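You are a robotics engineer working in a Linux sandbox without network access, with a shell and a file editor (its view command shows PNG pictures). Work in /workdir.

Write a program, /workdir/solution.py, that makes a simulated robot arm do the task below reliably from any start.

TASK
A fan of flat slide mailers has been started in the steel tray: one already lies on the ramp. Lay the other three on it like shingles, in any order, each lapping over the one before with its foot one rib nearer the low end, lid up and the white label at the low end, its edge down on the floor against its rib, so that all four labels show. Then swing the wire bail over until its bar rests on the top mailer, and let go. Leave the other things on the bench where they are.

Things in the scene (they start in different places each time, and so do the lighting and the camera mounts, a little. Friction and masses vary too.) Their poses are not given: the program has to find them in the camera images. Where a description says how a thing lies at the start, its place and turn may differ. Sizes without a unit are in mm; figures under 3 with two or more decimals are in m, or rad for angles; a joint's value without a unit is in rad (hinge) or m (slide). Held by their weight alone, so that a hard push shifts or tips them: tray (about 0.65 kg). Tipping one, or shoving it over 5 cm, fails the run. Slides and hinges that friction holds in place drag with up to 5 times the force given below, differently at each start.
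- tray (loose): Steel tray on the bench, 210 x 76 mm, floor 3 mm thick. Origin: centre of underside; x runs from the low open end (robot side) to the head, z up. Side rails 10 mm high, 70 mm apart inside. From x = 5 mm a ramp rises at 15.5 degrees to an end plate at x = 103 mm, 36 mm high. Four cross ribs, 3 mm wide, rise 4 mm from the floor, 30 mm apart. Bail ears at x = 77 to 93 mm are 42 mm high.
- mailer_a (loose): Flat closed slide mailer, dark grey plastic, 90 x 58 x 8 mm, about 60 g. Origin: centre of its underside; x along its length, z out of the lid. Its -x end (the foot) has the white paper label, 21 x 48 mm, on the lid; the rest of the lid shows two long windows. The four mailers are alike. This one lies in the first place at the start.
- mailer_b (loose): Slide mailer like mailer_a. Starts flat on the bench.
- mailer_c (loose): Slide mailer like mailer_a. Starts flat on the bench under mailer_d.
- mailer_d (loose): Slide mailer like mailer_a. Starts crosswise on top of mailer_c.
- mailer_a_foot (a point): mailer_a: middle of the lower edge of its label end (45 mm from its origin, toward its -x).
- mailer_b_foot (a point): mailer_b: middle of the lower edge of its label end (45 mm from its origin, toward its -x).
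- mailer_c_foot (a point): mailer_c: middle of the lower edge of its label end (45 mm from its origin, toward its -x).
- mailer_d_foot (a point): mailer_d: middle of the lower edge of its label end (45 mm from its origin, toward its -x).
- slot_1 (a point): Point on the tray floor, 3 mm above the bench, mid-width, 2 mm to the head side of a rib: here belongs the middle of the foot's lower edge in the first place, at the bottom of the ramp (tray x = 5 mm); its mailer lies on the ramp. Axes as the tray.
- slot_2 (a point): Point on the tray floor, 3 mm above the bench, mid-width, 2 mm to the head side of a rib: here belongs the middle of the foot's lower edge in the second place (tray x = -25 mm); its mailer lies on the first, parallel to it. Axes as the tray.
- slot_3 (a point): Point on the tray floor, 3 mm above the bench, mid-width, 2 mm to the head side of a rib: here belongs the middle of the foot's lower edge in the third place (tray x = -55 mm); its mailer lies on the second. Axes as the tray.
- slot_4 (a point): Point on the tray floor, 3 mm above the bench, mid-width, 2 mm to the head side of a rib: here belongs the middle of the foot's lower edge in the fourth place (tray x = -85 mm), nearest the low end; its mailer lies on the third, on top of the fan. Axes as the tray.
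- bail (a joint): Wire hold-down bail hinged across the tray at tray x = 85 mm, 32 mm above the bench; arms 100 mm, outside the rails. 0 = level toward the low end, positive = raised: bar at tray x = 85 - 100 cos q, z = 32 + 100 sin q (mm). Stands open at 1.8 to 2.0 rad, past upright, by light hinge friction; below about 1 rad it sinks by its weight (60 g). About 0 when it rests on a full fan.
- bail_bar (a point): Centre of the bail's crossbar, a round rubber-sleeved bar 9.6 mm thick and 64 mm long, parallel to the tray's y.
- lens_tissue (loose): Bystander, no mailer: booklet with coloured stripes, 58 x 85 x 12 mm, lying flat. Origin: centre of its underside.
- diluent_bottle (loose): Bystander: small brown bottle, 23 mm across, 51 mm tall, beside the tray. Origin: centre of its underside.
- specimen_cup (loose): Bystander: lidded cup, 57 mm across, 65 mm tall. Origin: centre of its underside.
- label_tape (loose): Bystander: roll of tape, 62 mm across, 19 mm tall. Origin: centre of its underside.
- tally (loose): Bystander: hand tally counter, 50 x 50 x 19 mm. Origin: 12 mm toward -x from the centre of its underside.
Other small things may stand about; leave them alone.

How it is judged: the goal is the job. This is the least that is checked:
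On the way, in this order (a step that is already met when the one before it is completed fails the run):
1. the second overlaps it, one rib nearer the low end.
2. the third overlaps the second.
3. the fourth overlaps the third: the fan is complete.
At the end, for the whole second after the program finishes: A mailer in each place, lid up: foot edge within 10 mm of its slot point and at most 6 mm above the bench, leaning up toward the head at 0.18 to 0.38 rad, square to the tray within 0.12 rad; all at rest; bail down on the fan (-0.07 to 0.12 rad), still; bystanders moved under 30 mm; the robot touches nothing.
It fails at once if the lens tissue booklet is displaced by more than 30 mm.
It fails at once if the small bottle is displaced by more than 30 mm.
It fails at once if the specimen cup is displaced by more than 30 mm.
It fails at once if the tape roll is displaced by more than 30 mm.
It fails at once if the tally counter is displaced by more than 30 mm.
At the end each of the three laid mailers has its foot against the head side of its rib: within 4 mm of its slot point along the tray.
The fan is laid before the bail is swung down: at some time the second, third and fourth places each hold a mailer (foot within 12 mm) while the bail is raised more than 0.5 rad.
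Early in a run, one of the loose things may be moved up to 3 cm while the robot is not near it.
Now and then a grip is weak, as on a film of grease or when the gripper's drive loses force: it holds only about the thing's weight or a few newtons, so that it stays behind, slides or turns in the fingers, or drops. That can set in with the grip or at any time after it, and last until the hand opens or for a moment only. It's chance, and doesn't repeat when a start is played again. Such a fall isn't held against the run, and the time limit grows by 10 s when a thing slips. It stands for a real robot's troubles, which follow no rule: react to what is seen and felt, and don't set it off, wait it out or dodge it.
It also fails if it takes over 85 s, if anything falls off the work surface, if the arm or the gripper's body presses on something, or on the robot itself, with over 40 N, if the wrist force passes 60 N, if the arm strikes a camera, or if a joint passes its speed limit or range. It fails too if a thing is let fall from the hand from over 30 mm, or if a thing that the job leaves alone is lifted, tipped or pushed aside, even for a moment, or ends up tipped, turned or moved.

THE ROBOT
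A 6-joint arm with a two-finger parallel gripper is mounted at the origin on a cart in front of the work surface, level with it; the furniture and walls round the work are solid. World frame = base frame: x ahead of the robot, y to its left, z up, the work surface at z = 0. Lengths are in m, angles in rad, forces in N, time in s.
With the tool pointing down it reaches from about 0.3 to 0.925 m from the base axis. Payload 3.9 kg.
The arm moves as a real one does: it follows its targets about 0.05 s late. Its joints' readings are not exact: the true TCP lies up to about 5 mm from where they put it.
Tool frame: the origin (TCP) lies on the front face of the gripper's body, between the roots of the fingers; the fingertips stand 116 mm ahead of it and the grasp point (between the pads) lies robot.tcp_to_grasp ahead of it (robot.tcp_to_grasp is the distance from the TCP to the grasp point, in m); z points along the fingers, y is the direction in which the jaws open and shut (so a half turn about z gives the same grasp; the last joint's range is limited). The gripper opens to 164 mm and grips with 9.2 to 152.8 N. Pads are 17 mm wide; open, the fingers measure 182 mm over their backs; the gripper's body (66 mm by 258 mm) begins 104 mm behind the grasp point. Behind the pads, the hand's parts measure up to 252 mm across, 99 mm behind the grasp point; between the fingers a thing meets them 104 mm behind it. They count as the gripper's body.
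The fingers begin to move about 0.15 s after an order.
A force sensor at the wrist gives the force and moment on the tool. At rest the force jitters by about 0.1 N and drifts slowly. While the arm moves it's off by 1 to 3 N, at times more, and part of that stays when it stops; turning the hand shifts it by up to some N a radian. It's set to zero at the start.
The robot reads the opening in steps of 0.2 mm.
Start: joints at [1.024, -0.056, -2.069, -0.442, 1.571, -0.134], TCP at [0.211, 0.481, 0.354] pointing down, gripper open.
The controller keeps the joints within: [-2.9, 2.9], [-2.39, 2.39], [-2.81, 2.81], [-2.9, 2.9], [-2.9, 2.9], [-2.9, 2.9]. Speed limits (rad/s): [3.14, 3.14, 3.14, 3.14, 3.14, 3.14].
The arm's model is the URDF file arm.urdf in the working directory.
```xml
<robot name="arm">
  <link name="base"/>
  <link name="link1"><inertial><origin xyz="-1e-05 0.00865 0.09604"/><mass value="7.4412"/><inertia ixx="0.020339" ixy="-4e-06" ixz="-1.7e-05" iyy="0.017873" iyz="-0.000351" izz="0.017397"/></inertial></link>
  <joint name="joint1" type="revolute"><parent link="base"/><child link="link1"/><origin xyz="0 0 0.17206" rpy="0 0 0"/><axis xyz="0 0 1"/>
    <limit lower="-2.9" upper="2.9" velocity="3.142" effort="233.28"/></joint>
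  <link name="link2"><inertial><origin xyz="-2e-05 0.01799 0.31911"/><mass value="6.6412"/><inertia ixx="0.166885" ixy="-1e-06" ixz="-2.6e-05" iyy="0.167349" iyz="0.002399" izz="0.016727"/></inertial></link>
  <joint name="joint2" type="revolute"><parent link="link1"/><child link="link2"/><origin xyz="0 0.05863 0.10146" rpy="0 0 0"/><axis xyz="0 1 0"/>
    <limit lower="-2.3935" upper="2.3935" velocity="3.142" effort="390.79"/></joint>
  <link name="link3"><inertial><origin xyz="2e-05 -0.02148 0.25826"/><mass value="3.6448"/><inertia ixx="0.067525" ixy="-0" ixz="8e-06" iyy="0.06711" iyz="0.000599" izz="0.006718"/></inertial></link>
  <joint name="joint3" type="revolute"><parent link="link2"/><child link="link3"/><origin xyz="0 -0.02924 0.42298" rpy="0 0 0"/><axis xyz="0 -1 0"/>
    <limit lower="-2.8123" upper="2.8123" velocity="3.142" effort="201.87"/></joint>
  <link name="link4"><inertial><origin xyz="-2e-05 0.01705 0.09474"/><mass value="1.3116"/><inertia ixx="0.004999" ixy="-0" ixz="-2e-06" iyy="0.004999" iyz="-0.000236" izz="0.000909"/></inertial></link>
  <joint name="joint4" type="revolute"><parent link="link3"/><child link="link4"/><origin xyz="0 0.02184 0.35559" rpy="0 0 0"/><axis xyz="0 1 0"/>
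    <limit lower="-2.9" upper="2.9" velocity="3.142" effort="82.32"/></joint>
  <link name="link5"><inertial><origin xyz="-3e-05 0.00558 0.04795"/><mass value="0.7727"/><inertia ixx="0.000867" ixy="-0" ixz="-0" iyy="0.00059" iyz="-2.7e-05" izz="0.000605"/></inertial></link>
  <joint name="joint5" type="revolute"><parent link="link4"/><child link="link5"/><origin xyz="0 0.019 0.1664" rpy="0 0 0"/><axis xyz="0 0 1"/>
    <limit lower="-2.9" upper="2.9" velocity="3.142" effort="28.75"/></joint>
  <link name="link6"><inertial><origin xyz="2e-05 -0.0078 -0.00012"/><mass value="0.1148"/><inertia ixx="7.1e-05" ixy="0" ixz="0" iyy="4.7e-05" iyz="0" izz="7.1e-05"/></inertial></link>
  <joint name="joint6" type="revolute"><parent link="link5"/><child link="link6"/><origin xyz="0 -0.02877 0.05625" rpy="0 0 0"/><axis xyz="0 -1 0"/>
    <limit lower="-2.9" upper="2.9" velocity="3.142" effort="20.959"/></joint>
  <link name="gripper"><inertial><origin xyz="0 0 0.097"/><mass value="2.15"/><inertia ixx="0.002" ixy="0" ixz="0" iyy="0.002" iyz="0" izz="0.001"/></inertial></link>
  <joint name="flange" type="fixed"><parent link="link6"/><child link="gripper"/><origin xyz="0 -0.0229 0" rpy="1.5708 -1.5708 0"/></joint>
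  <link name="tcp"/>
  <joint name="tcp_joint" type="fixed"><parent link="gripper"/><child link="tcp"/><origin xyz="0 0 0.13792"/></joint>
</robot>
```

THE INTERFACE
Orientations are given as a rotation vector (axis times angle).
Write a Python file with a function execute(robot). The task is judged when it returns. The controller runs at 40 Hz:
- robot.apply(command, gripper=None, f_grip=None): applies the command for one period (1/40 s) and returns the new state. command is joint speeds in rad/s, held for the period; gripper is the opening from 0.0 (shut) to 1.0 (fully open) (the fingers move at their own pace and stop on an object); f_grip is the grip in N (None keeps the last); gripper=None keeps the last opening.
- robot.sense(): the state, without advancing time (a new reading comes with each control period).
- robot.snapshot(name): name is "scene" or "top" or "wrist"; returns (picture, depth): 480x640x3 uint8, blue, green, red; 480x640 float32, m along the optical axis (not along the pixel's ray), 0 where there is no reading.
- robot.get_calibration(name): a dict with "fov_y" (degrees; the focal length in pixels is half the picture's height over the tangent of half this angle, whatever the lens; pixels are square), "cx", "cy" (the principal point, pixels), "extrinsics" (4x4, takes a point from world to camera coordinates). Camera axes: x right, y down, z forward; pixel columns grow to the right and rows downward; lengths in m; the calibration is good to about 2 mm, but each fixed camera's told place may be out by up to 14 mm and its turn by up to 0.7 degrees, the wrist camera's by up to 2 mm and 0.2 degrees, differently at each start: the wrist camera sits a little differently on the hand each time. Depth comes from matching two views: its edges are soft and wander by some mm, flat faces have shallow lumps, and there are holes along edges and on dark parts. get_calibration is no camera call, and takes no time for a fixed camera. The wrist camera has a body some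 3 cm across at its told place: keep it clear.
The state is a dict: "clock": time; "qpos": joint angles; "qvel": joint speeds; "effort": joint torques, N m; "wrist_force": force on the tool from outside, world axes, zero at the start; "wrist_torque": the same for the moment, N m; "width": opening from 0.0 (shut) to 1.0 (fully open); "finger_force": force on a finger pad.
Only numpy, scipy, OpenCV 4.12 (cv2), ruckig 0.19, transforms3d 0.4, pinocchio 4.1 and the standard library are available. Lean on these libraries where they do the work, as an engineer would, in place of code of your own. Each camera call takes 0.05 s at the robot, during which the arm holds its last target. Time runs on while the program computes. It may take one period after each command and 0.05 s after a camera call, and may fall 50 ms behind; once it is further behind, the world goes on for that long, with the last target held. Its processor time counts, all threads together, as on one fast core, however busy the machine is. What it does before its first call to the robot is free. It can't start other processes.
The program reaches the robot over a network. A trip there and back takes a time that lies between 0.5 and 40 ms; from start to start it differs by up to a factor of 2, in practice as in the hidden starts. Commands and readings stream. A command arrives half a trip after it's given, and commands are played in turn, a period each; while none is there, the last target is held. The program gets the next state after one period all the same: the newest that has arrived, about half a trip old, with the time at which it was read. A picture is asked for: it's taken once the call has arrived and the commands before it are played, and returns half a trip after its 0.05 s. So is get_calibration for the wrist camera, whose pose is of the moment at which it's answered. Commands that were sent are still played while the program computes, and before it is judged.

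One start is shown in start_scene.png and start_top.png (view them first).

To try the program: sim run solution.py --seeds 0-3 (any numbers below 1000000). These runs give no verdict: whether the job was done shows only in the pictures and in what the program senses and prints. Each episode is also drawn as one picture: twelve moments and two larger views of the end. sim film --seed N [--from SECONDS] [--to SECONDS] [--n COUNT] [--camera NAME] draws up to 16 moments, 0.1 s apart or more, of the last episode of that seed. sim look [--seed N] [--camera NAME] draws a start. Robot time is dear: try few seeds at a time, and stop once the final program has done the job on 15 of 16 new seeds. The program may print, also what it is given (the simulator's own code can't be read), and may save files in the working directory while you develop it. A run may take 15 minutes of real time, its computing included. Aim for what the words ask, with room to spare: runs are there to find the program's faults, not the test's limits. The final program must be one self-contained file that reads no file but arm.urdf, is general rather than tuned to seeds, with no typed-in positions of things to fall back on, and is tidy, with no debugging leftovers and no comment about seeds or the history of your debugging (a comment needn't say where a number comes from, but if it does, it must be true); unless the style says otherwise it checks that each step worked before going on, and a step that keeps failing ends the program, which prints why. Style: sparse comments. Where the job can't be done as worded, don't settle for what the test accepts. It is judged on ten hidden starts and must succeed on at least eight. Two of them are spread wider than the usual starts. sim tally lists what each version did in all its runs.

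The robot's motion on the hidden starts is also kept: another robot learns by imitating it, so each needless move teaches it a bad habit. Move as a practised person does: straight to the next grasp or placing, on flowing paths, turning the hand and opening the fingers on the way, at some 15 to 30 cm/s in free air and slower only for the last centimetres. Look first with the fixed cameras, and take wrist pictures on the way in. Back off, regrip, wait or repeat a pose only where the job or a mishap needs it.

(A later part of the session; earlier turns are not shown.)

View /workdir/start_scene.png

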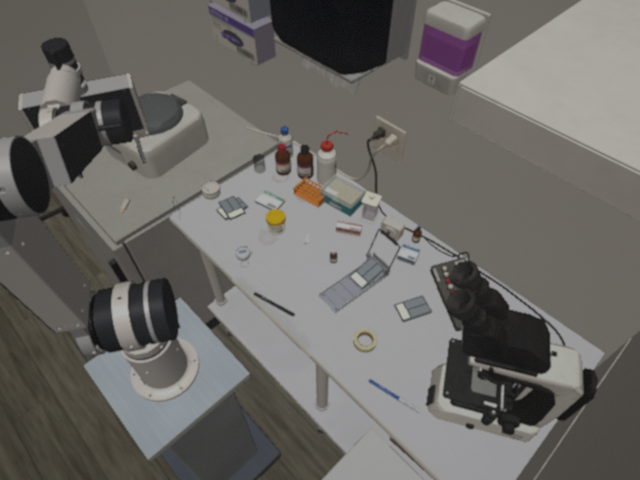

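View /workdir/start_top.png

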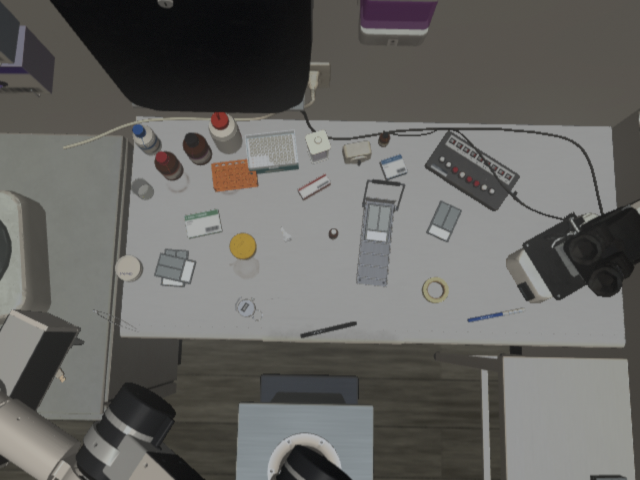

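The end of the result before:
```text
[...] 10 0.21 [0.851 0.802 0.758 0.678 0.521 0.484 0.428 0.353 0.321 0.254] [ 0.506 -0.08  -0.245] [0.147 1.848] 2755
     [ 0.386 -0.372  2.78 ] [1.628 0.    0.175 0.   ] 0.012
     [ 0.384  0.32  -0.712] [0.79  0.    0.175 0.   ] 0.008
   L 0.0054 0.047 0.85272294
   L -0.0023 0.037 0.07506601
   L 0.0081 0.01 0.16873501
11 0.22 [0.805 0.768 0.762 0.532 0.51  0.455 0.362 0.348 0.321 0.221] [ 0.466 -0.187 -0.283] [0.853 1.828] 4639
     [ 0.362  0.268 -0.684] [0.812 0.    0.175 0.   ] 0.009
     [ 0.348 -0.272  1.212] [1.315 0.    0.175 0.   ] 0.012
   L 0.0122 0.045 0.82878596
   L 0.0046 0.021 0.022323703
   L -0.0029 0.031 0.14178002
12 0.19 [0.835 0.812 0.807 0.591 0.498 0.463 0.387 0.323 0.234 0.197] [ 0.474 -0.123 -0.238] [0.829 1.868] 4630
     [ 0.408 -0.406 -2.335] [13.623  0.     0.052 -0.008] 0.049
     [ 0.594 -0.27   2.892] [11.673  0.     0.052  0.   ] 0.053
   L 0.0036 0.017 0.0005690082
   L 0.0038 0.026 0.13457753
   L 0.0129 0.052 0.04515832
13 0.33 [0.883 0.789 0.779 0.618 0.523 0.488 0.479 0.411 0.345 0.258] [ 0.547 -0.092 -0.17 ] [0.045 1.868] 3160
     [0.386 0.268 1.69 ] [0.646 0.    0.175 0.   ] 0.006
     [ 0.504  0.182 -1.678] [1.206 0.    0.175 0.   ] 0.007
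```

```bash
cd /workdir; python3 - <<'E'
s=open('solution.py').read()
s=s.replace('''its plain shades and its mask."""''','''its plain shades, its mask and that of the windows' middle."""''')
s=s.replace('''        mask = (abs(local[1::3, 1::3, :2]) < [HALF_LENGTH + 0.001, HALF_WIDTH + 0.001]).all(-1)
''','''        local = local[1::3, 1::3, :2]
        mask = (abs(local) < [HALF_LENGTH + 0.001, HALF_WIDTH + 0.001]).all(-1)
        middle = (abs(local - [0.013, 0]) < [0.025, 0.015]).all(-1)
''').replace("* mask, shade, mask))","* mask, shade, mask, middle))").replace("yaw, pattern, shade, mask = ","yaw, pattern, shade, mask, middle = ")
s=s.replace('''        before, peak''','''        score *= (1 + correlation(lines[window][middle], pattern[middle])) / 2
        before, peak''')
s=s.replace("(shade(rim) + shade(-rim)) / 2 - ","np.minimum(shade(rim), shade(-rim)) - ").replace("    contrast *= view.visible(line, 0.02).mean(1) > 0.5\n","")
s=s.replace("score > 0.6 and","score > 0.45 and")
open('solution.py','w').write(s)
E
python3 /tmp/t1.py
```

```text
   L 0.0177 0.042 0.7703686
   L -0.006 0.027 0.041149072
   L -0.0029 0.015 0.0002545109
0 0.42 [0.796 0.785 0.637 0.237 0.23  0.212 0.188 0.175 0.147 0.145] [ 0.512 -0.057 -0.288] [0.77  1.988] 2580
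     [0.434 0.318 1.724] [0.685 0.    0.175 0.   ] 0.013
     [0.564 0.246 1.105] [0.454 0.    0.175 0.   ] 0.007
   L -0.0022 0.005 0.005395936
   L 0.0153 0.038 0.77389205
   L -0.0005 0.029 0.05009463
1 0.29 [0.826 0.767 0.72  0.418 0.251 0.24  0.194 0.185 0.146 0.144] [ 0.567 -0.131  0.116] [0.774 1.868] 3082
     [ 0.38  -0.356 -1.841] [1.011 0.    0.052 0.   ] 0.015
     [0.572 0.364 2.131] [0.873 0.    0.175 0.   ] 0.01
   L 0.0192 0.042 0.7747829
   L -0.0024 0.015 0.0006385514
   L -0.0013 0.035 0.016802259
2 0.29 [0.853 0.763 0.703 0.47  0.392 0.361 0.34  0.265 0.199 0.13 ] [ 0.55  -0.147 -0.267] [0.775 1.932] 2709
     [ 0.454 -0.298  0.693] [0.755 0.    0.175 0.   ] 0.006
     [0.592 0.316 2.733] [1.35  0.    0.175 0.   ] 0.007
   L -0.0013 0.028 0.015790453
   L 0.0057 0.008 0.0005771226
   L 0.0116 0.039 0.7343556
3 0.14 [0.859 0.75  0.634 0.442 0.351 0.315 0.226 0.161 0.161 0.125] [ 0.479 -0.206 -0.075] [0.734 1.816] 2736
     [ 0.592 -0.334  1.298] [1.21  0.    0.052 0.   ] 0.009
     [ 0.43  -0.338  0.376] [1.116 0.    0.297 0.   ] 0.013
   L 0.0117 0.048 0.79260164
   L -0.0017 0.009 0.0004894981
   L -0.0024 0.034 0.118235335
4 0.15 [0.74  0.708 0.7   0.427 0.418 0.301 0.286 0.262 0.171 0.144] [ 0.48  -0.133 -0.274] [0.793 1.916] 4110
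     [ 0.522 -0.318 -1.63 ] [0.669 0.    0.175 0.   ] 0.007
     [ 0.378 -0.302  2.13 ] None 0.014
   L 0.0014 0.03 0.0004959763
   L -0.0031 0.015 0.0012517748
   L 0.0127 0.037 0.7763757
5 0.15 [0.676 0.524 0.459 0.384 0.308 0.29  0.256 0.195 0.144 0.089] [ 0.519 -0.14  -0.177] [0.776 1.812] 3729
     [ 0.434  0.316 -0.238] [0.57  0.    0.175 0.   ] 0.004
     [ 0.432 -0.254  0.088] [0.368 0.    0.175 0.   ] 0.003
   L 0.0007 0.014 0.00068814144
   L 0.0148 0.036 0.50925165
   L 0.0065 0.022 -0.0011730063
6 0.16 [0.859 0.801 0.748 0.376 0.358 0.282 0.178 0.144 0.095 0.088] [ 0.475 -0.134 -0.131] [0.509 2.024] 4525
     [0.4   0.2   2.082] [0.941 0.    0.175 0.   ] 0.006
     [0.528 0.39  1.573] [0.528 0.    0.175 0.   ] 0.004
   L -0.0018 0.032 0.0625785
   L -0.0012 0.011 0.003560966
   L 0.0116 0.049 0.716318
7 0.18 [0.773 0.708 0.541 0.418 0.403 0.274 0.243 0.202 0.176 0.151] [ 0.528 -0.154 -0.218] [0.716 1.88 ] 5305
     [ 0.412 -0.378  2.899] [2.081 0.    0.175 0.008] 0.015
     [ 0.6   -0.334  0.962] [0.857 0.    0.175 0.   ] 0.008
   L -0.0043 0.027 0.029575028
   L 0.0098 0.05 0.7477107
   L 0.0004 0.011 0.11375614
8 0.17 [0.818 0.715 0.662 0.435 0.405 0.351 0.236 0.184 0.153 0.116] [ 0.543 -0.125  0.023] [0.748 1.984] 2719
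     [ 0.602 -0.346  0.546] [0.59  0.    0.175 0.   ] 0.006
     [ 0.422  0.238 -1.778] [1.475 0.    0.175 0.   ] 0.009
   L -0.006 0.032 0.0012560525
   L 0.0163 0.046 0.74023265
   L -0.0001 0.016 0.00094170176
9 0.18 [0.692 0.678 0.663 0.466 0.293 0.287 0.274 0.166 0.147 0.099] [ 0.537 -0.088  0.034] [0.74  1.968] 2734
     [ 0.438  0.192 -0.619] [0.697 0.    0.175 0.   ] 0.006
     [ 0.594 -0.258  0.325] [0.407 0.    0.175 0.   ] 0.005
   L 0.0116 0.039 0.6358894
   L 0.0046 0.016 0.018641628
   L -0.005 0.034 0.01282555
10 0.18 [0.833 0.785 0.73  0.503 0.423 0.414 0.235 0.193 0.177 0.153] [ 0.506 -0.08  -0.245] [0.636 1.892] 2755
     [ 0.386 -0.372  2.78 ] [1.628 0.    0.175 0.   ] 0.013
     [ 0.384  0.32  -0.712] [0.79  0.    0.175 0.   ] 0.006
   L -0.0023 0.037 0.0004269235
   L 0.0081 0.01 0.056738794
   L 0.0054 0.047 0.81057066
11 0.17 [0.752 0.677 0.674 0.486 0.436 0.273 0.207 0.18  0.174 0.133] [ 0.466 -0.187 -0.283] [0.811 1.828] 4639
     [ 0.362  0.268 -0.684] [0.812 0.    0.175 0.   ] 0.006
     [ 0.348 -0.272  1.212] [1.315 0.    0.175 0.   ] 0.009
   L 0.0122 0.045 0.78511715
   L -0.0029 0.031 0.10128476
   L 0.0046 0.021 0.019231139
12 0.16 [0.816 0.761 0.723 0.457 0.334 0.324 0.268 0.194 0.177 0.138] [ 0.474 -0.123 -0.238] [0.785 1.868] 4630
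     [ 0.594 -0.27   2.892] [11.673  0.     0.052  0.   ] 0.035
     [ 0.408 -0.406 -2.335] [13.623  0.     0.052 -0.008] 0.038
   L 0.0036 0.017 0.00046108558
   L 0.0129 0.052 0.55911094
   L 0.0038 0.026 0.06953582
13 0.15 [0.859 0.719 0.662 0.469 0.455 0.295 0.28  0.228 0.189 0.154] [ 0.547 -0.092 -0.17 ] [0.559 1.824] 3160
     [0.386 0.268 1.69 ] [0.646 0.    0.175 0.   ] 0.007
     [ 0.504  0.182 -1.678] [1.206 0.    0.175 0.   ] 0.007
```

```bash
cd /workdir; python3 - <<'E'
s=open('solution.py').read()
s=s.replace("            print('   L',round(head-foot,4),round(foot+head,3),find_bail(view, tray, 1.7, 2.1)[0])\n","")
s=s.replace("0.4 * windows + 0.7 * outside","0.55 * windows + 0.7 * outside").replace("score > 0.45 and","score > 0.33 and").replace("points[:, 0] < 0.85","points[:, 0] < 0.81")
s=s.replace("mailers = self.mailers_from_top(view)\n","mailers = self.mailers_from_top(view)[:3]\n")
open('solution.py','w').write(s)
E
python3 /tmp/t1.py | grep -v '^  '; cat > /tmp/t2.py <<'E'
exec(open('/tmp/t1.py').read().split('for k in')[0])
r=R(pickle.load(open(f'data/s12.pkl','rb')));j=Job(r)
for m in j.loose:
  print(coords(m))
  for flip in (0,1):
    for lean in (-32,-24,-15,-6,3,10,17,24,32):
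        g=Grasp(0,flip,np.radians(lean),0);p=grasp_pose(m,g);put=grasp_pose(j.tray@in_slot(1),g);vp=pick_viewpoint(p)
        col=[raised(p,h) for h in (0,.015,.05)]
        print(flip,lean,np.array([strain(solve(h)) for h in (p,vp,put)]),np.array([clearance(H,[b],j.clutter) for H in (col,[vp]) for b in HAND]),round(clearance(col,HAND,open_bail_points(j.tray)),3))
E
python3 /tmp/t2.py
```

```text
0 0.48 [0.745 0.726 0.543 0.373 0.314 0.249 0.223 0.203 0.172 0.155] [ 0.512 -0.057 -0.288] [0.771 1.988] 2283
1 0.28 [0.753 0.731 0.655 0.367 0.307 0.255 0.218 0.217 0.155 0.152] [ 0.567 -0.131  0.115] [0.774 1.868] 2464
2 0.18 [0.809 0.67  0.67  0.47  0.342 0.323 0.315 0.264 0.213 0.132] [ 0.55  -0.147 -0.267] [0.775 1.932] 2372
3 0.16 [0.812 0.685 0.608 0.432 0.385 0.315 0.308 0.237 0.158 0.119] [ 0.479 -0.207 -0.071] [0.739 1.816] 2465
4 0.17 [0.797 0.713 0.692 0.48  0.419 0.288 0.286 0.259 0.197 0.145] [ 0.48  -0.133 -0.274] [0.792 1.916] 2476
5 0.18 [0.778 0.68  0.502 0.465 0.394 0.26  0.245 0.208 0.197 0.152] [ 0.519 -0.139 -0.184] [0.776 1.812] 2573
6 0.17 [0.857 0.787 0.725 0.363 0.317 0.285 0.155 0.145 0.139 0.123] [ 0.477 -0.134 -0.133] [0.511 2.   ] 2477
7 0.17 [0.813 0.706 0.573 0.476 0.458 0.256 0.239 0.207 0.188 0.152] [ 0.528 -0.154 -0.214] [0.72 1.88] 2278
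8 0.15 [0.788 0.733 0.661 0.45  0.426 0.316 0.24  0.197 0.154 0.15 ] [ 0.543 -0.125  0.023] [0.748 1.984] 2445
9 0.14 [0.731 0.692 0.691 0.437 0.413 0.304 0.296 0.172 0.148 0.127] [ 0.537 -0.088  0.032] [0.74  1.968] 2430
10 0.17 [0.81  0.741 0.661 0.487 0.369 0.363 0.238 0.214 0.195 0.152] [ 0.506 -0.08  -0.245] [0.636 1.892] 2372
11 0.24 [0.692 0.606 0.585 0.442 0.365 0.273 0.226 0.186 0.185 0.133] [ 0.466 -0.187 -0.286] [0.811 1.828] 2411
12 0.16 [0.802 0.793 0.724 0.528 0.349 0.293 0.29  0.253 0.186 0.14 ] [ 0.474 -0.123 -0.24 ] [0.785 1.868] 2446
13 0.18 [0.804 0.702 0.634 0.486 0.418 0.37  0.286 0.274 0.152 0.149] [ 0.547 -0.092 -0.171] [0.56  1.824] 2382
[ 0.594 -0.27   0.006  2.893 -0.     0.   ]
0 -32 [inf inf inf] [0.027 0.077 0.089 0.076 0.077 0.102] 0.044
0 -24 [inf inf inf] [0.033 0.077 0.101 0.081 0.077 0.106] 0.033
0 -15 [  inf   inf 1.043] [0.044 0.077 0.12  0.09  0.077 0.11 ] 0.021
0 -6 [  inf   inf 0.749] [0.054 0.081 0.136 0.092 0.077 0.107] 0.004
0 3 [0.    0.    0.001] [0.064 0.119 0.144 0.079 0.111 0.15 ] -0.005
0 10 [0. 0. 0.] [0.074 0.159 0.159 0.079 0.156 0.188] -0.011
0 17 [0. 0. 0.] [0.079 0.163 0.174 0.079 0.163 0.188] -0.016
0 24 [0. 0. 0.] [0.079 0.163 0.188 0.079 0.163 0.188] -0.015
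0 32 [0. 0. 0.] [0.079 0.163 0.188 0.079 0.163 0.188] -0.009
1 -32 [ 0.  0. inf] [0.027 0.077 0.07  0.07  0.077 0.127] 0.044
1 -24 [ 0.  0. inf] [0.033 0.077 0.085 0.083 0.077 0.129] 0.033
1 -15 [ 0.  0. inf] [0.044 0.077 0.097 0.099 0.077 0.121] 0.021
1 -6 [ 0.  0. inf] [0.054 0.081 0.116 0.079 0.081 0.104] 0.004
1 3 [ 0.  0. inf] [0.064 0.119 0.117 0.079 0.136 0.11 ] -0.005
1 10 [ 0.  0. inf] [0.074 0.159 0.129 0.079 0.163 0.146] -0.011
1 17 [ 0.  0. inf] [0.079 0.163 0.162 0.079 0.163 0.188] -0.016
1 24 [ 0.  0. inf] [0.079 0.163 0.188 0.079 0.163 0.188] -0.015
1 32 [ 0.  0. inf] [0.079 0.163 0.188 0.084 0.163 0.188] -0.009
[ 0.408 -0.406  0.006 -2.333  0.     0.   ]
0 -32 [ 0.  0. inf] [0.021 0.083 0.055 0.087 0.125 0.088] 0.119
0 -24 [ 0.  0. inf] [0.007 0.058 0.041 0.068 0.095 0.058] 0.15
0 -15 [0.    0.    1.043] [-0.001  0.032  0.038  0.048  0.059  0.041] 0.181
0 -6 [0.    0.    0.749] [-0.009  0.014  0.035  0.021  0.016  0.029] 0.206
0 3 [0.    0.    0.001] [-0.027  0.004  0.037 -0.02   0.006  0.028] 0.215
0 10 [0. 0. 0.] [-0.028  0.003  0.037 -0.03   0.003  0.028] 0.213
0 17 [0. 0. 0.] [-0.032  0.003  0.037 -0.032  0.003  0.028] 0.207
0 24 [0. 0. 0.] [-0.016  0.005  0.037 -0.025  0.003  0.033] 0.208
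0 32 [0. 0. 0.] [-0.022  0.024  0.069 -0.008  0.012  0.048] 0.21
1 -32 [ 0.  0. inf] [0.021 0.083 0.101 0.047 0.08  0.101] 0.069
1 -24 [ 0.  0. inf] [0.007 0.058 0.089 0.033 0.053 0.085] 0.1
1 -15 [ 0.  0. inf] [-0.001  0.032  0.072  0.015  0.023  0.063] 0.131
1 -6 [ 0.  0. inf] [-0.009  0.014  0.044 -0.01   0.014  0.041] 0.156
1 3 [ 0.  0. inf] [-0.027  0.004  0.044 -0.028  0.003  0.029] 0.169
1 10 [ 0.  0. inf] [-0.028  0.003  0.038 -0.033  0.003  0.028] 0.178
1 17 [ 0.  0. inf] [-0.032  0.003  0.037 -0.007  0.003  0.028] 0.19
1 24 [ 0.  0. inf] [-0.016  0.005  0.037  0.     0.022  0.028] 0.208
1 32 [ 0.  0. inf] [-0.022  0.024  0.034  0.03   0.061  0.033] 0.21
```

```bash
cd /workdir; python3 - <<'E'
s=open('solution.py').read()
s=s.replace('''FINGERS = [((-0.009, -0.047, 0.0), (0.009, 0.047, 0.111))]
LOAD = [((-0.050, -0.029, -0.012), (0.050, 0.029, 0.015))]
''','''LOAD = [((-0.050, -0.045, -0.008), (0.050, 0.045, 0.015))]
''')
s=s.replace("JAWS_OPEN, JAWS_BAIL = 0.074, 0.108\n","JAW_PLAY = 0.016\nMAILER_GRIP, BAIL_GRIP = 25.0, 10.0\n")
s=s.replace("TRIES = 4\n","TRIES = 4\nREGRASP_COST = 5.0\n")
s=s.replace('"cost flip lean shift")','"cost crosswise flip lean shift direct")')
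s=s.replace('''def in_slot(''','''def fingers(opening):
    return [((-0.009, -opening / 2 - 0.01, 0.0), (0.009, opening / 2 + 0.01, 0.111))]


def in_slot(''')
s=s.replace('''    def sample(self, image, points):
        p = place(inv(self.pose), points)
        uv = (p[..., :2] / p[..., 2:] * self.focal + self.centre).astype(np.float32)
        return cv2.remap(image, uv, None, cv2.INTER_LINEAR), p[..., 2]
''','''    def project(self, points):
        p = place(inv(self.pose), points)
        return (p[..., :2] / p[..., 2:] * self.focal + self.centre).astype(np.float32), p[..., 2]

    def sample(self, image, points):
        pixels, distance = self.project(points)
        return cv2.remap(image, pixels, None, cv2.INTER_LINEAR), distance
''')
s=s.replace('''def find_lids(''','''def misalignment(top, wrist):
    """The level shift that makes the top picture agree with the wrist camera's."""
    points = wrist.cloud(6)
    points = points[(points[:, 2] > -0.01) & (points[:, 2] < 0.06)][None]
    shades = wrist.sample(cv2.GaussianBlur(wrist.grey, (0, 0), 2), points)[0][0]
    shift = np.zeros(3)
    for step, count in ((0.006, 4), (0.002, 2)):
        steps = step * np.arange(-count, count + 1)
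        trials = shift + grid(steps, steps).reshape(-1, 3)
        shift = trials[np.argmax([correlation(shades, row) for row in top.shade(points - trials[:, None])])]
    return shift


def find_lids(''')
s=s.replace("self.opening, self.grip = STROKE, 25.0","self.opening, self.grip = STROKE, MAILER_GRIP")
s=s.replace("self.held_width, self.opening = None, max(self.width, JAWS_OPEN)","self.held_width, self.opening = None, self.held_width + JAW_PLAY")
s=s.replace("self.release(width + 0.016)","self.release(width + JAW_PLAY)")
s=s.replace('''    def release(self, opening):
        self.held_width, self.opening = None, opening
''','''    def release(self, opening=None):
        self.held_width, self.opening = None, opening or self.held_width + JAW_PLAY
''').replace("if self.width > opening - 0.006","if self.width > self.opening - 0.006")
a=s.index("# ---------------------------------------------------------------- the job")
s=s[:a]+'''# ---------------------------------------------------------------- the job

def grasp_pose(mailer, grasp):
    height = TIP_GAP + 0.0085 * abs(np.sin(grasp.lean))
    return (mailer @ frame(yaw=np.pi / 2 * grasp.crosswise)
            @ frame(grasp.shift, 0, height, pitch=grasp.lean) @ frame(yaw=np.pi * grasp.flip))


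def grasp_width(grasp):
    return 2 * (HALF_LENGTH if grasp.crosswise else HALF_WIDTH)


def shifted(T, offset):
    return frame(*offset) @ T


def apart(a, b):
    return np.linalg.norm(a[:2, 3] - b[:2, 3])


def pick_viewpoint(hand):
    """Above a grasp, drawn back until the gripper's body no longer hides the mailer."""
    yaw, pitch = coords(hand)[3:5]
    back = max(0, 0.065 - 0.014 - HOVER * np.tan(0.36 + pitch))
    return shifted(hand, [-back * np.cos(yaw), -back * np.sin(yaw), HOVER])


def tray_viewpoint(hand, tray, origin):
    """Above and beside a place, on the side the load comes from, so that it hides no rib."""
    side = np.sign((inv(tray) @ origin)[1, 3]) or 1
    back = -0.045 if hand[:3, 0] @ tray[:3, 0] > 0 else 0.0
    return shifted(hand, tray[:3, :3] @ [back, 0.085 * side, 0.08])


class Job:
    def __init__(self, robot):
        self.robot = robot
        self.top_shift = np.zeros(3)
        self.top = self.top_view()
        self.arm = Arm(robot)
        self.depth_scale, self.scale_count = 1.0, 0
        self.side_bias = 0.0
        self.laid = 1
        self.tray_measured = False
        self.survey()
        self.target = None
        self.free_place = self.loose[0]

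    # ---- seeing

    def look(self):
        return self.arm.look(self.depth_scale)

    def top_view(self):
        calibration = self.robot.get_calibration("top")
        view = View(self.robot.snapshot("top"), calibration, inv(calibration["extrinsics"]))
        bench = view.bench((0.55, 0), 0.3, 0.006)
        view.pose[2, 3] = (inv(bench) @ view.pose)[2, 3]
        view.pose[:3, :3] = bench[:3, :3].T @ view.pose[:3, :3]
        view.pose[:3, 3] += self.top_shift
        return view

    @staticmethod
    def mailers_from_top(view):
        found = []
        for score, pose in find_lids(view, frame(0.52, 0, 0.014), (0.22, 0.48), 10):
            if score > 0.33 and all(apart(pose, other) > 0.065 for other in found):
                found.append(pose)
        return found

    def survey(self):
        """Find the tray by its mailer and bail, the uncovered mailers, and whatever stands tall."""
        mailers = self.mailers_from_top(self.top)[:3]
        if len(mailers) < 2:
            raise Failure("the top camera shows too few mailers")
        trays = [levelled(m, np.eye(4)) @ frame(-in_slot(0)[0, 3]) for m in mailers]

        def likeness(tray):
            ends = place(tray, grid([0.02, 0.075], np.linspace(-0.02, 0.02, 9), 0.02))
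            foot, head = np.nanmedian(self.top.surface(ends)[..., 2], 0)
            return np.nan_to_num(head - foot) / 0.015 + find_bail(self.top, tray, 1.7, 2.1)[0] / 0.4

        first = int(np.argmax([likeness(t) for t in trays]))
        self.tray = trays[first]
        self.loose = [m for i, m in enumerate(mailers) if i != first]

        points = self.top.cloud(2)
        points = points[((points > [0.28, -0.7, 0.04]) & (points < [0.81, 0.7, 0.65])).all(1)]
        on_hand = np.linalg.norm(points[:, :2] - self.arm.at[:2], axis=1) < 0.18
        on_bail = (abs(place(inv(self.tray), points)[:, :2] - [0.08, 0]) < [0.09, 0.06]).all(1)
        points = thinned(points[~on_hand & ~on_bail], 0.015)
        undersides = points[points[:, 2] > 0.15] - [0, 0, 0.06]
        self.clutter = np.vstack([points, undersides])

    def align_top(self, view):
        shift = misalignment(self.top, view)
        self.top_shift += shift
        self.top.pose[:3, 3] += shift
        self.clutter += shift
        self.loose = [shifted(m, shift) for m in self.loose]
        self.tray = shifted(self.tray, shift)

    def in_fan(self, mailer):
        return any((abs(slot_error(self.tray, mailer, s))[:4] < [0.012, 0.012, 0.005, 0.2]).all()
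                   for s in range(self.laid))

    def over_tray(self, mailer):
        return (abs((inv(self.tray) @ mailer)[:2, 3]) < [0.14, 0.065]).all()

    def see_mailer(self, view, guess, reach):
        plane = frame(guess[0, 3], guess[1, 3], min(guess[2, 3], 0.015) + THICKNESS)
        lids = []
        for score, pose in find_lids(view, plane, (reach, reach), 4 if reach < 0.1 else 8):
            lid = fit_lid(view, pose) if score > 0.15 else None
            if lid is not None and not self.in_fan(lid.pose):
                lids.append(lid)
                if lid.seen > 0.8:
                    break
        lid = max(lids, key=lambda found: found.seen, default=None)
        if lid is not None and lid.seen > 0.8:
            # The lid's known size corrects the depth's scale.
            self.scale_count += 1
            correction = 1 + (1 / lid.scale - 1) / self.scale_count
            self.depth_scale *= correction
            view.depth *= correction
            lid = fit_lid(view, lid.pose) or lid
        return lid

    def note(self, mailer):
        self.loose = [m for m in self.loose if apart(m, mailer) > 0.03] + [mailer]

    def search(self, near):
        """Find a mailer that is not where it was expected: from the wrist, else from the top."""
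        x, y = near[:2, 3]
        yaw = bearing(near) + np.clip(self.arm.at[3] - bearing(near), -2.5, 2.5)
        self.travel(frame(x, y, 0.15, yaw) @ frame(-0.04))
        lid = self.see_mailer(self.look(), frame(x, y), 0.13)
        if lid is not None:
            return lid.pose
        for side in (-1, 1) if y > 0 else (1, -1):
            self.travel(frame(0.40, 0.2 * side, 0.16, 0.4 * side))
            known = [self.tray @ in_slot(self.laid - 1)] + self.loose
            for pose in self.mailers_from_top(self.top_view())[:len(known) + 1]:
                if all(apart(pose, m) > 0.025 for m in known):
                    return pose
        raise Failure("no mailer is to be seen lid up on the bench")

    def see_load(self, view, in_hand):
        """The held mailer's pose in the hand, as the camera finds it now."""
        expected = self.arm.hand @ in_hand
        for pitch in (0, 0.3, -0.3, 0.6, -0.6):
            lid = fit_lid(view, expected @ frame(pitch=pitch))
            if lid is not None:
                change = coords(inv(expected) @ lid.pose)
                if abs(change[4]) < 0.03:
                    # Unturned: keep the grasp's tilt, and the height of the half that is seen.
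                    change[2], change[4] = change[2] - 0.02 * np.sign(in_hand[0, 0]) * change[4], 0
                return in_hand @ frame(*change[:5])
        return None

    def see_tray(self, view):
        """Measure the tray. Returns whether that worked, and the fan's top mailer if it is seen."""
        top = self.laid - 1
        bench = view.bench(self.tray[:2, 3], 0.18, 0.0015)
        expected = self.tray @ in_slot(top)
        lid = fit_lid(view, expected) if self.tray_measured else None
        if lid is None:
            lid = best_lid(view, find_lids(view, expected @ frame(z=THICKNESS), (0.05, 0.05), 3, max_turn=0.55))
        starts = [self.tray] if self.tray_measured else []
        if lid is not None and not (starts and is_seated(slot_error(self.tray, lid.pose, top))):
            starts.append(levelled(lid.pose, bench) @ frame(-in_slot(top)[0, 3]))
        fits = [fit_tray(view, levelled(start, bench), self.laid) for start in starts]
        tray = max(fits, key=lambda fit: fit[0], default=(0, None))[1]
        if tray is None:
            self.tray = starts[-1] if starts else self.tray
            return False, None
        self.tray, self.tray_measured = tray, True
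        return True, lid and lid.pose

    # ---- planning

    def crowding(self, hands, boxes):
        """The cost of coming nearer than wanted to the tall things or the open bail."""
        to_clutter = clearance(hands, boxes, self.clutter)
        to_bail = clearance(hands, boxes, open_bail_points(self.tray))
        return (max(0, 0.020 - to_clutter) / 0.005) ** 2 + (max(0, 0.018 - to_bail) / 0.005) ** 2

    def travel(self, goal):
        arm = self.arm
        start, legs = arm.hand, []
        if arm.at[2] < 0.07:
            start = raised(start, 0.085 - min(arm.at[2], 0.03))
            legs = [(start, FAST)]
        middle = frame(*(hand_coords(start) + hand_coords(goal)) / 2)
        inward = -middle[:3, 3] * [1, 1, 0] / np.hypot(*middle[:2, 3])
        to_tray = np.array([0, np.sign(self.tray[1, 3] - middle[1, 3]), 0])
        boxes = HAND + fingers(arm.held_width or arm.opening) + (LOAD if arm.held_width else [])
        unavoidable = self.crowding([arm.hand, start, goal], boxes)
        options = []
        for up, back, side in ((0, 0, 0), (0.005, 0.04, 0), (0.05, 0, 0), (0.02, 0.03, 0.06), (0.03, 0.08, 0),
                               (0.09, 0, 0), (0.09, 0.03, 0.1)):
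            via = [(shifted(raised(middle, up), back * inward + side * to_tray), FAST)] if up else []
            path = blend(arm.at, legs + via + [(goal, FAST)])
            hands, q = [frame(*at) for at in path[::-4][::-1]], arm.q
            for hand in hands:
                q = solve(hand, q)
                if q is None or (abs(q) > Q_LIMIT - 0.02).any():
                    break
            else:
                options.append((self.crowding(hands, boxes), path))
                if options[-1][0] <= unavoidable + 0.5:
                    break
        if not options:
            raise Failure("no path within the arm's range")
        if arm.follow(min(options, key=lambda option: option[0])[1]):
            raise Mishap("the hand met something on its way")

    def plan_grasp(self, mailer, nearby=None):
        """The best grasp: one that also suits the next place if possible, else one to move the mailer with."""
        seat, wrist = self.tray @ in_slot(self.laid), self.arm.q[5]
        leans = np.radians([10, 3, 17, -6, 24, -15, -24, 32])
        best = Grasp(np.inf, 0, 0, 0, 0, False)
        for (direct, crosswise), flip, lean in itertools.product(((1, 0), (0, 0), (0, 1)), (0, 1), leans):
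            cost = ((lean - np.radians(8)) / 0.25) ** 2 if direct else REGRASP_COST + (lean / 0.3) ** 2
            if cost >= best.cost:
                continue
            grasp = Grasp(cost, crosswise, flip, lean, 0, direct)
            pick, put = grasp_pose(mailer, grasp), grasp_pose(seat, grasp)
            q = solve(pick)
            cost += max(strain(q), strain(solve(pick_viewpoint(pick))))
            if cost >= best.cost:
                continue
            cost += 0.3 * abs(q[5] - wrist)
            if direct:
                beside, q_put = tray_viewpoint(put, self.tray, mailer), solve(put)
                cost += max(strain(q_put), strain(solve(beside)))
                if cost >= best.cost:
                    continue
                cost += 0.3 * abs(q_put[5] - q[5]) + 0.3 * flip + self.crowding([put, beside], HAND)
            jaws = fingers(grasp_width(grasp) + JAW_PLAY)
            for shift in (0, 0.008, -0.008, 0.016) + (() if crosswise else (0.024,)):
                total = cost + (shift / 0.012) ** 2
                if total >= best.cost:
                    break
                pick = grasp_pose(mailer, grasp._replace(shift=shift))
                column = [raised(pick, h) for h in (0, 0.015, 0.05)]
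                total += self.crowding(column + [pick_viewpoint(pick)], HAND + jaws)
                if nearby is not None and total < best.cost:
                    total += (max(0, 0.004 - clearance(column, jaws + HAND[:1], nearby)) / 0.0012) ** 2
                if total < best.cost:
                    best = grasp._replace(cost=total, shift=shift)
        if best.cost > 6 * REGRASP_COST:
            raise Failure("no safe grasp on a mailer")
        return best

    def better_place(self, view, bench, mailer, held):
        """The nearest clear pose at which the mailer can be set down and then taken straight to the tray."""
        usual = Grasp(0, 0, 0, np.radians(10), 0, True)
        margin = grid(np.linspace(-0.06, 0.06, 25), np.linspace(-0.052, 0.052, 22))
        offsets = [(0, 0)] + [(r * np.cos(a), r * np.sin(a))
                              for r in (0.035, 0.07, 0.105, 0.14) for a in np.arange(12) * np.pi / 6]
        options = itertools.product(offsets, (0, 0.5, -0.5, 1.0, -1.0, 1.6, -1.6))
        for offset, turn in sorted(options, key=lambda o: np.hypot(*o[0]) + 0.03 * abs(o[1])):
            spot = shifted(mailer, [*offset, 0]) @ frame(yaw=turn)
            if any(offset):
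                spot = levelled(spot, bench)
            seen = view.surface(place(spot, margin))
            local = place(inv(spot), seen)
            own = (abs(place(inv(mailer @ frame(z=0.006)), seen)) < [0.05, 0.034, 0.0065]).all(-1)
            blocked = ((local[..., 2] > 0.003) | (local[..., 2] < -0.012)) & ~own
            if blocked.sum() > 3 or np.isnan(local[..., 2]).mean() > 0.2 or self.over_tray(spot):
                continue
            hands = [grasp_pose(spot, held), grasp_pose(spot, usual)]
            hands += [raised(hands[0], 0.05), pick_viewpoint(hands[1])]
            qs = [solve(hand) for hand in hands]
            if max(map(strain, qs)) < 0.7 and abs(qs[1][5]) < 2.7 and self.crowding(hands, HAND) < 0.3:
                return spot
        return None

    # ---- doing

    def sight(self):
        """Go over the target mailer and measure it. Returns the view, the bench, its pose and the grasp."""
        arm = self.arm
        grasp = self.plan_grasp(self.target)
        for _ in range(TRIES):
            arm.opening = grasp_width(grasp) + JAW_PLAY
            self.travel(pick_viewpoint(grasp_pose(self.target, grasp)))
            view = self.look()
            if not self.tray_measured:
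                self.align_top(view)
            lid = self.see_mailer(view, self.target, 0.056)
            if lid is None:
                self.target = self.search(self.target)
                grasp = self.plan_grasp(self.target)
                continue
            mailer = lid.pose
            bench = view.bench(mailer[:2, 3], 0.14, 0.0015)
            if mailer[:3, 2] @ bench[:3, 2] > np.cos(0.04):
                mailer = levelled(mailer, bench, (inv(bench) @ mailer)[2, 3])
            self.target = mailer

            local = place(inv(mailer), view.cloud(2))
            around = ((local > [-0.09, -0.09, 0.004]) & (local < [0.09, 0.09, 0.07])).all(1)
            own = (abs(local[:, :2]) < [HALF_LENGTH + 0.005, HALF_WIDTH + 0.005]).all(1)
            before, grasp = grasp, self.plan_grasp(mailer, place(mailer, thinned(local[around & ~own], 0.003)))
            turn = hand_coords(grasp_pose(mailer, grasp))[3] - arm.at[3]
            if lid.seen > 0.5 and abs(turn) < 0.6 and grasp.crosswise == before.crosswise:
                return view, bench, mailer, grasp
        raise Mishap("no good view of the mailer")

    def take(self, mailer, grasp):
        arm = self.arm
        hand = grasp_pose(mailer, grasp) @ frame(y=-self.side_bias)
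        last = 0.012 if self.over_tray(mailer) else 0.035
        if arm.move((raised(hand, 0.055), FAST), (raised(hand, 0.009), 0.18), (hand, last),
                    limit=7.0, on_end=lambda: arm.shut(MAILER_GRIP)):
            if (inv(mailer) @ arm.hand)[2, 3] > THICKNESS - 0.001:
                arm.release(grasp_width(grasp) + JAW_PLAY)
                raise Mishap("a finger met something above the mailer")
            arm.shut(MAILER_GRIP)
        arm.await_grip(grasp_width(grasp))
        return inv(arm.hand) @ mailer

    def set_down(self, spot, in_hand):
        arm = self.arm
        hand = spot @ inv(in_hand)
        self.travel(raised(hand, 0.07))
        self.target = spot
        arm.move((raised(hand, 0.012), FAST), (raised(hand, 0.002), 0.04), limit=6.0)
        arm.move((raised(hand, -0.003), 0.008), limit=2.0, push=np.array([0, 0, -1.0]))
        arm.release()

    def lay(self, origin, in_hand):
        arm, slot = self.arm, self.laid

        def hand(gap=0.0, rise=0.0):
            return self.tray @ in_slot(slot, gap, rise) @ inv(in_hand)

        for _ in range(TRIES):
            self.travel(tray_viewpoint(hand(), self.tray, origin))
            view = self.look()
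            found, top = self.see_tray(view)
            if found:
                break
        else:
            raise Failure("the tray's ribs are not to be seen")

        seen = self.see_load(view, in_hand)
        if seen is not None:
            in_hand, self.side_bias = seen, seen[1, 3]
        if top is None or not is_seated(slot_error(self.tray, top, slot - 1)):
            self.set_down(self.free_place, in_hand)
            self.note(self.free_place)
            self.laid, self.target = slot - 1, self.tray @ in_slot(slot - 1) if top is None else top
            raise Mishap("the mailer laid before is out of place")
        if seen is None or np.isinf(strain(solve(hand()))):
            self.set_down(self.free_place, in_hand)
            raise Mishap("the mailer has turned in the fingers")

        # Down to just above the floor, along it until the rib is felt, then down until it rests.
        self.target = self.tray @ in_slot(slot)
        arm.move((hand(0.003, 0.045), FAST), (hand(0.003, 0.009), 0.18), (hand(0.003, 0.0024), 0.03), limit=6.0)
        arm.wait(2)
        rise = (inv(self.tray) @ (arm.hand - hand()))[2, 3]
        arm.move((hand(-0.0015, rise - 0.0008), 0.009), limit=1.3, push=-self.tray[:3, 0])
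        arm.move((shifted(arm.hand, -(rise + 0.0005) * self.target[:3, 2]), 0.007),
                 limit=1.8, push=-self.tray[:3, 2])
        arm.release()

        lid = fit_lid(self.look(), self.target)
        if lid is None or not is_seated(slot_error(self.tray, lid.pose, slot)):
            raise Mishap("the mailer did not settle against its rib")
        self.laid += 1

    def fetch_and_lay(self):
        for _ in range(TRIES):
            view, bench, mailer, grasp = self.sight()
            stacked = (inv(bench) @ mailer)[2, 3] > 0.003 and not self.over_tray(mailer)
            beneath = find_lids(view, levelled(mailer, bench, THICKNESS), (0.03, 0.03), 1, [mailer]) if stacked else []
            spot = None if grasp.direct else self.better_place(view, bench, mailer, grasp)
            if not self.over_tray(mailer):
                self.free_place = mailer
            in_hand = self.take(mailer, grasp)
            for _, pose in beneath:
                self.note(pose)
            if grasp.direct:
                return self.lay(mailer, in_hand)
            if spot is None:
                self.arm.release()
                raise Failure("no clear place to take a fresh grasp of a mailer")
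            self.set_down(spot, in_hand)
        raise Failure("no grasp takes the mailer to the tray")

    def lay_fan(self):
        failures, lost = 0, False
        while self.laid < len(SLOTS):
            try:
                if self.target is None and self.loose:
                    nearest = np.argmin([apart(m, self.arm.hand) for m in self.loose])
                    self.target = self.loose.pop(nearest)
                elif self.target is None or lost:
                    self.target = self.search(self.arm.hand if lost else self.free_place)
                lost = False
                self.fetch_and_lay()
                self.target, failures = None, 0
            except Mishap as mishap:
                failures += 1
                print(f"place {self.laid + 1}: {mishap}")
                if failures >= TRIES or self.arm.held_width:
                    raise Failure(f"place {self.laid + 1} could not be filled") from None
                lost = isinstance(mishap, Slip) and apart(self.target, self.arm.hand) > 0.04

    def bail_hand(self, angle, flip):
        return self.tray @ bar_at(angle) @ frame(z=-0.009, yaw=np.pi * flip) @ frame(y=-self.side_bias)

    def swing(self, angle, flip):
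        """Take the crossbar by its ends and carry it round the hinge until it rests."""
        arm = self.arm
        hand = self.bail_hand(angle, flip)
        if arm.move((raised(hand, 0.015), FAST), (hand, 0.1), limit=7.0, on_end=lambda: arm.shut(BAIL_GRIP)):
            raise Mishap("a finger met the bail")
        arm.await_grip(BAIL_WIDTH)
        sweep = angle - BAIL_DOWN - 0.03
        progress, _ = profile(BAIL_ARM * sweep, 0, 0.16)
        arm.follow([hand_coords(self.bail_hand(angle - p * sweep, flip)) for p in progress], limit=20.0)
        arm.wait(2)
        arm.move((self.bail_hand(BAIL_DOWN - 0.04, flip), 0.01), limit=2.0, push=-self.tray[:3, 2])
        arm.release()

    def close_bail(self):
        arm = self.arm
        flip = int(arm.hand[:3, 0] @ self.tray[:3, 0] < 0)
        if any(np.isinf(strain(solve(self.bail_hand(a, flip)))) for a in (0, 2.0)):
            flip = 1 - flip
        arm.opening = BAIL_WIDTH + JAW_PLAY
        angle = 1.9
        for _ in range(TRIES):
            try:
                over = raised(self.bail_hand(angle, flip), 0.04 if angle > 0.5 else 0.06)
                way = over[:3, 3] - arm.at[:3]
                corner = [(shifted(arm.hand, way * [0.3, 0.3, 1]), FAST)] if way[2] > 0.07 else []
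                arm.move(*corner, (over, FAST))
                contrast, angle = find_bail(self.look(), self.tray)
                if contrast < 0.3:
                    angle = 1.5
                    raise Mishap("the bar is not in view")
                if angle < 0.15:
                    return
                self.swing(angle, flip)
                angle = BAIL_DOWN
            except Mishap as mishap:
                print(f"bail: {mishap}")
                arm.release(BAIL_WIDTH + JAW_PLAY)
        raise Failure("the bail could not be brought down")


def execute(robot):
    try:
        job = Job(robot)
        job.lay_fan()
        job.close_bail()
        print("done: the fan is laid and the bail is down")
    except (Failure, Mishap) as reason:
        print(f"stopped: {reason}")
'''
open('solution.py','w').write(s)
E
cat > tail.py <<'E'


# ======== debug harness
import pickle, traceback, time
np.set_printoptions(precision=4, suppress=True, linewidth=200)
_exec = execute
LOG = {'steps': [], 'views': [], 'ev': []}
_A = []
def _t(): return _A[0].state['clock'] if _A else 0
def P(*a): print('%5.1f' % _t(), *a)
def mm(e): return np.r_[e[:3] * 1000, e[3:] * 1].round(3).tolist()
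def _wrap(o, n, after):
    f = getattr(o, n) if o else globals()[n]
    def g(*a, **k):
        r = f(*a, **k); after(r, *a, **k); return r
    setattr(o, n, g) if o else globals().__setitem__(n, g)
_wrap(Arm, '__init__', lambda r, s, *a: _A.append(s))
_wrap(Arm, 'step', lambda r, s, at: LOG['steps'].append((at, s.state, s.opening)))
_wrap(View, '__init__', lambda r, s, shot, cal, pose, k=1.0: LOG['views'].append((_t(), shot, cal, pose, k)))
def _fl(r, s, path, limit=15., push=None, on_end=None):
    n = len(path); F = np.array(s.forces[-min(n, 12):])
    if push is not None or r: P('  guard', r, 'limit', limit, 'left mm', ((path[-1] - s.at)[:3] * 1000).round(1), 'dF', (F[-2] - F[0]).round(1))
_wrap(Arm, 'follow', _fl)
_wrap(Job, 'sight', lambda r, s: P('sight', coords(r[2]), 'h', round((inv(r[1]) @ r[2])[2, 3] * 1000, 2), np.array(r[3]).round(2), 'k', round(s.depth_scale, 4), 'shift', s.top_shift[:2]))
_wrap(Job, 'see_tray', lambda r, s, v: P('tray', r[0], coords(s.tray), r[1] is not None and mm(slot_error(s.tray, r[1], s.laid - 1))))
_wrap(Job, 'see_load', lambda r, s, v, h: P('load', r is not None and mm(coords(inv(h) @ r))))
_wrap(Job, 'better_place', lambda r, *a: P('spot', r is not None and coords(r)))
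_wrap(Job, 'search', lambda r, *a: P('search', coords(r)))
_wrap(Arm, 'await_grip', lambda r, s, w: P('grip', round(s.width * 1000, 1), round(s.state['finger_force'], 1)))
_wrap(None, 'find_bail', lambda r, v, t, *a: a or P('bail', np.array(r)))
import sys
_is = is_seated
def is_seated(e):
    if sys._getframe(1).f_code.co_name == 'lay' and _A and not _A[0].held_width: P('laid', mm(e))
    return _is(e)
def execute(robot):
    try: _exec(robot)
    except Exception: traceback.print_exc(file=sys.stdout)
    nm = '/workdir/data/r_%08x.pkl' % (int(LOG['views'][0][1][0].astype(np.int64).sum()) & 0xffffffff)
    pickle.dump(LOG, open(nm, 'wb')); P(nm)
E
cat > run.sh <<'E'
#!/bin/bash
cd /workdir; cat solution.py tail.py $2 > dev.py; sim run dev.py --seeds $1 > /tmp/out.txt
python3 - <<'P'
import re,os
t=open('/tmp/out.txt').read();print(t)
for b in re.split(r'(?=^seed \d+: )',t,flags=re.M):
    m=re.match(r'seed (\d+)',b);f=re.search(r'/workdir/data/r_\w+.pkl',b)
    if m and f: os.rename(f[0],f'/workdir/data/r{m[1]}.pkl')
P
E
chmod +x run.sh; sed -i 's/v=j.top_view(r.snapshot(.top.))/v=j.top/' /tmp/t1.py; python3 /tmp/t1.py | grep '^  ' && ./run.sh 0
```

```text
     [0.434 0.318 1.723] [0.668 0.    0.    0.175 0.    1.   ] 0.01
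     [0.564 0.246 1.105] [0.437 0.    0.    0.175 0.    1.   ] 0.011
     [ 0.38  -0.356 -1.839] [0.866 0.    0.    0.052 0.    1.   ] 0.012
     [0.572 0.364 2.133] [0.793 0.    0.    0.175 0.    1.   ] 0.008
     [0.592 0.316 2.73 ] [1.319 0.    0.    0.175 0.    1.   ] 0.01
     [ 0.454 -0.298  0.692] [0.726 0.    0.    0.175 0.    1.   ] 0.006
     [ 0.592 -0.334  1.298] [1.065 0.    0.    0.052 0.    1.   ] 0.014
     [ 0.43  -0.338  0.375] [0.825 0.    0.    0.297 0.    1.   ] 0.013
     [ 0.378 -0.302  2.131] [5.13  0.    1.    0.052 0.    0.   ] 0.019
     [ 0.522 -0.318 -1.63 ] [0.641 0.    0.    0.175 0.    1.   ] 0.009
     [ 0.436  0.316 -0.236] [0.522 0.    0.    0.175 0.    1.   ] 0.006
     [ 0.432 -0.256  0.08 ] [0.323 0.    0.    0.175 0.    1.   ] 0.005
     [0.4   0.2   2.081] [0.887 0.    0.    0.175 0.    1.   ] 0.007
     [0.528 0.39  1.571] [0.474 0.    0.    0.175 0.    1.   ] 0.009
     [ 0.412 -0.378  2.898] [1.95  0.    0.    0.297 0.    1.   ] 0.013
     [ 0.6   -0.334  0.965] [0.817 0.    0.    0.175 0.    1.   ] 0.008
     [ 0.602 -0.346  0.547] [0.522 0.    0.    0.175 0.    1.   ] 0.007
     [ 0.422  0.238 -1.775] [1.405 0.    0.    0.175 0.    1.   ] 0.017
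     [ 0.438  0.192 -0.619] [0.636 0.    0.    0.175 0.    1.   ] 0.007
     [ 0.594 -0.258  0.321] [0.345 0.    0.    0.175 0.    1.   ] 0.005
     [ 0.386 -0.372  2.778] [1.61  0.    0.    0.175 0.    1.   ] 0.013
     [ 0.384  0.32  -0.711] [0.771 0.    0.    0.175 0.    1.   ] 0.008
     [ 0.362  0.268 -0.684] [0.763 0.    0.    0.175 0.    1.   ] 0.01
     [ 0.348 -0.272  1.215] [1.241 0.    0.    0.052 0.    1.   ] 0.017
     [ 0.594 -0.27   2.893] [5.449 1.    0.    0.052 0.    0.   ] 0.112
     [ 0.408 -0.406 -2.333] [ 5.769  1.     0.    -0.262  0.     0.   ] 0.134
     [0.386 0.268 1.69 ] [0.617 0.    0.    0.175 0.    1.   ] 0.012
     [ 0.504  0.182 -1.675] [1.174 0.    0.    0.175 0.    1.   ] 0.014
seed 0: ran (31.77 s, 0.79 s of it while the program computed)
  peaks (forces smoothed over 0.04 s; joint_speed as a share of its limit): {'wrist_N': 17.68, 'joint_speed': 0.43}
  printed:
      1.9 sight [0.428  0.3102 0.0038 1.7372 0.0083 0.012 ] h 8.2 [1.24 0.   0.   0.3  0.01 1.  ] k 1.0075 shift [-0.008 -0.006]
      3.7 grip 57.5 25.4
      5.7 tray True [ 0.5068 -0.06   -0.0052 -0.2943  0.0089 -0.0008] [0.703, 0.481, 0.083, 0.004, 0.004, -0.004]
      5.7 load [-0.851, -0.127, 1.817, 0.003, 0.0, 0.0]
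      7.5   guard True limit 1.3 left mm [-1.2  0.4 -0.2] dF [ 2.  -0.4 -3.7]
      7.7   guard True limit 1.8 left mm [ 0.6 -0.2 -2.3] dF [-1.   0.5  1.8]
      8.0 laid [-0.198, 0.041, 1.938, -0.0, 0.008, -0.003]
     10.2 sight [ 0.5607  0.2244 -0.0045  1.1205  0.0071  0.0085] h 0.14 [0.28 0.   0.   0.17 0.   1.  ] k 1.0088 shift [-0.008 -0.006]
     11.6 grip 57.5 25.1
     13.3 tray True [ 0.5081 -0.0609 -0.006  -0.2943  0.0079 -0.0035] [0.291, -0.795, 0.243, -0.002, 0.001, 0.002]
     13.3 load [0.238, 0.053, 0.906, 0.002, -0.0, -0.0]
     15.3   guard False limit 1.3 left mm [0. 0. 0.] dF [0.4 0.1 0. ]
     15.5   guard True limit 1.8 left mm [ 0.6 -0.2 -2.2] dF [-2.2  0.1  4.2]
     15.8 laid [-0.913, -0.157, 1.982, 0.002, 0.01, -0.002]
     18.1 sight [ 0.4191  0.3003 -0.0042  0.4721  0.009   0.0009] h 0.17 [0.49 0.   0.   0.17 0.01 1.  ] k 1.0088 shift [-0.008 -0.006]
     19.5 grip 57.5 25.1
     21.4 tray True [ 0.5072 -0.0636 -0.006  -0.3223  0.0072 -0.0037] [0.504, -0.57, 0.43, 0.025, 0.004, 0.0]
     21.4 load [-0.332, -0.039, 1.0, -0.001, 0.0, 0.0]
     23.3   guard False limit 1.3 left mm [0. 0. 0.] dF [ 0.2  0.9 -0.5]
     23.5   guard True limit 1.8 left mm [ 0.5 -0.2 -2.2] dF [1.  0.2 2.8]
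     23.9 laid [-1.079, -0.174, 1.714, 0.004, 0.008, 0.005]
     25.3 bail [0.4843 1.94  ]
     26.3 grip 87.6 10.0
     27.9   guard True limit 2.0 left mm [-0.2  0.1 -6.3] dF [-2.2 -0.2 11.9]
     28.9 bail [0.2929 0.268 ]
    bail: the bar is not in view
     30.0 bail [0.2369 1.712 ]
    bail: the bar is not in view
     30.4 bail [0.2491 1.712 ]
    bail: the bar is not in view
    stopped: the bail could not be brought down
     30.5 /workdir/data/r_05f7e247.pkl
seed 0 drawn, picture: /workdir/pics/film_16_0.png
1 run
```

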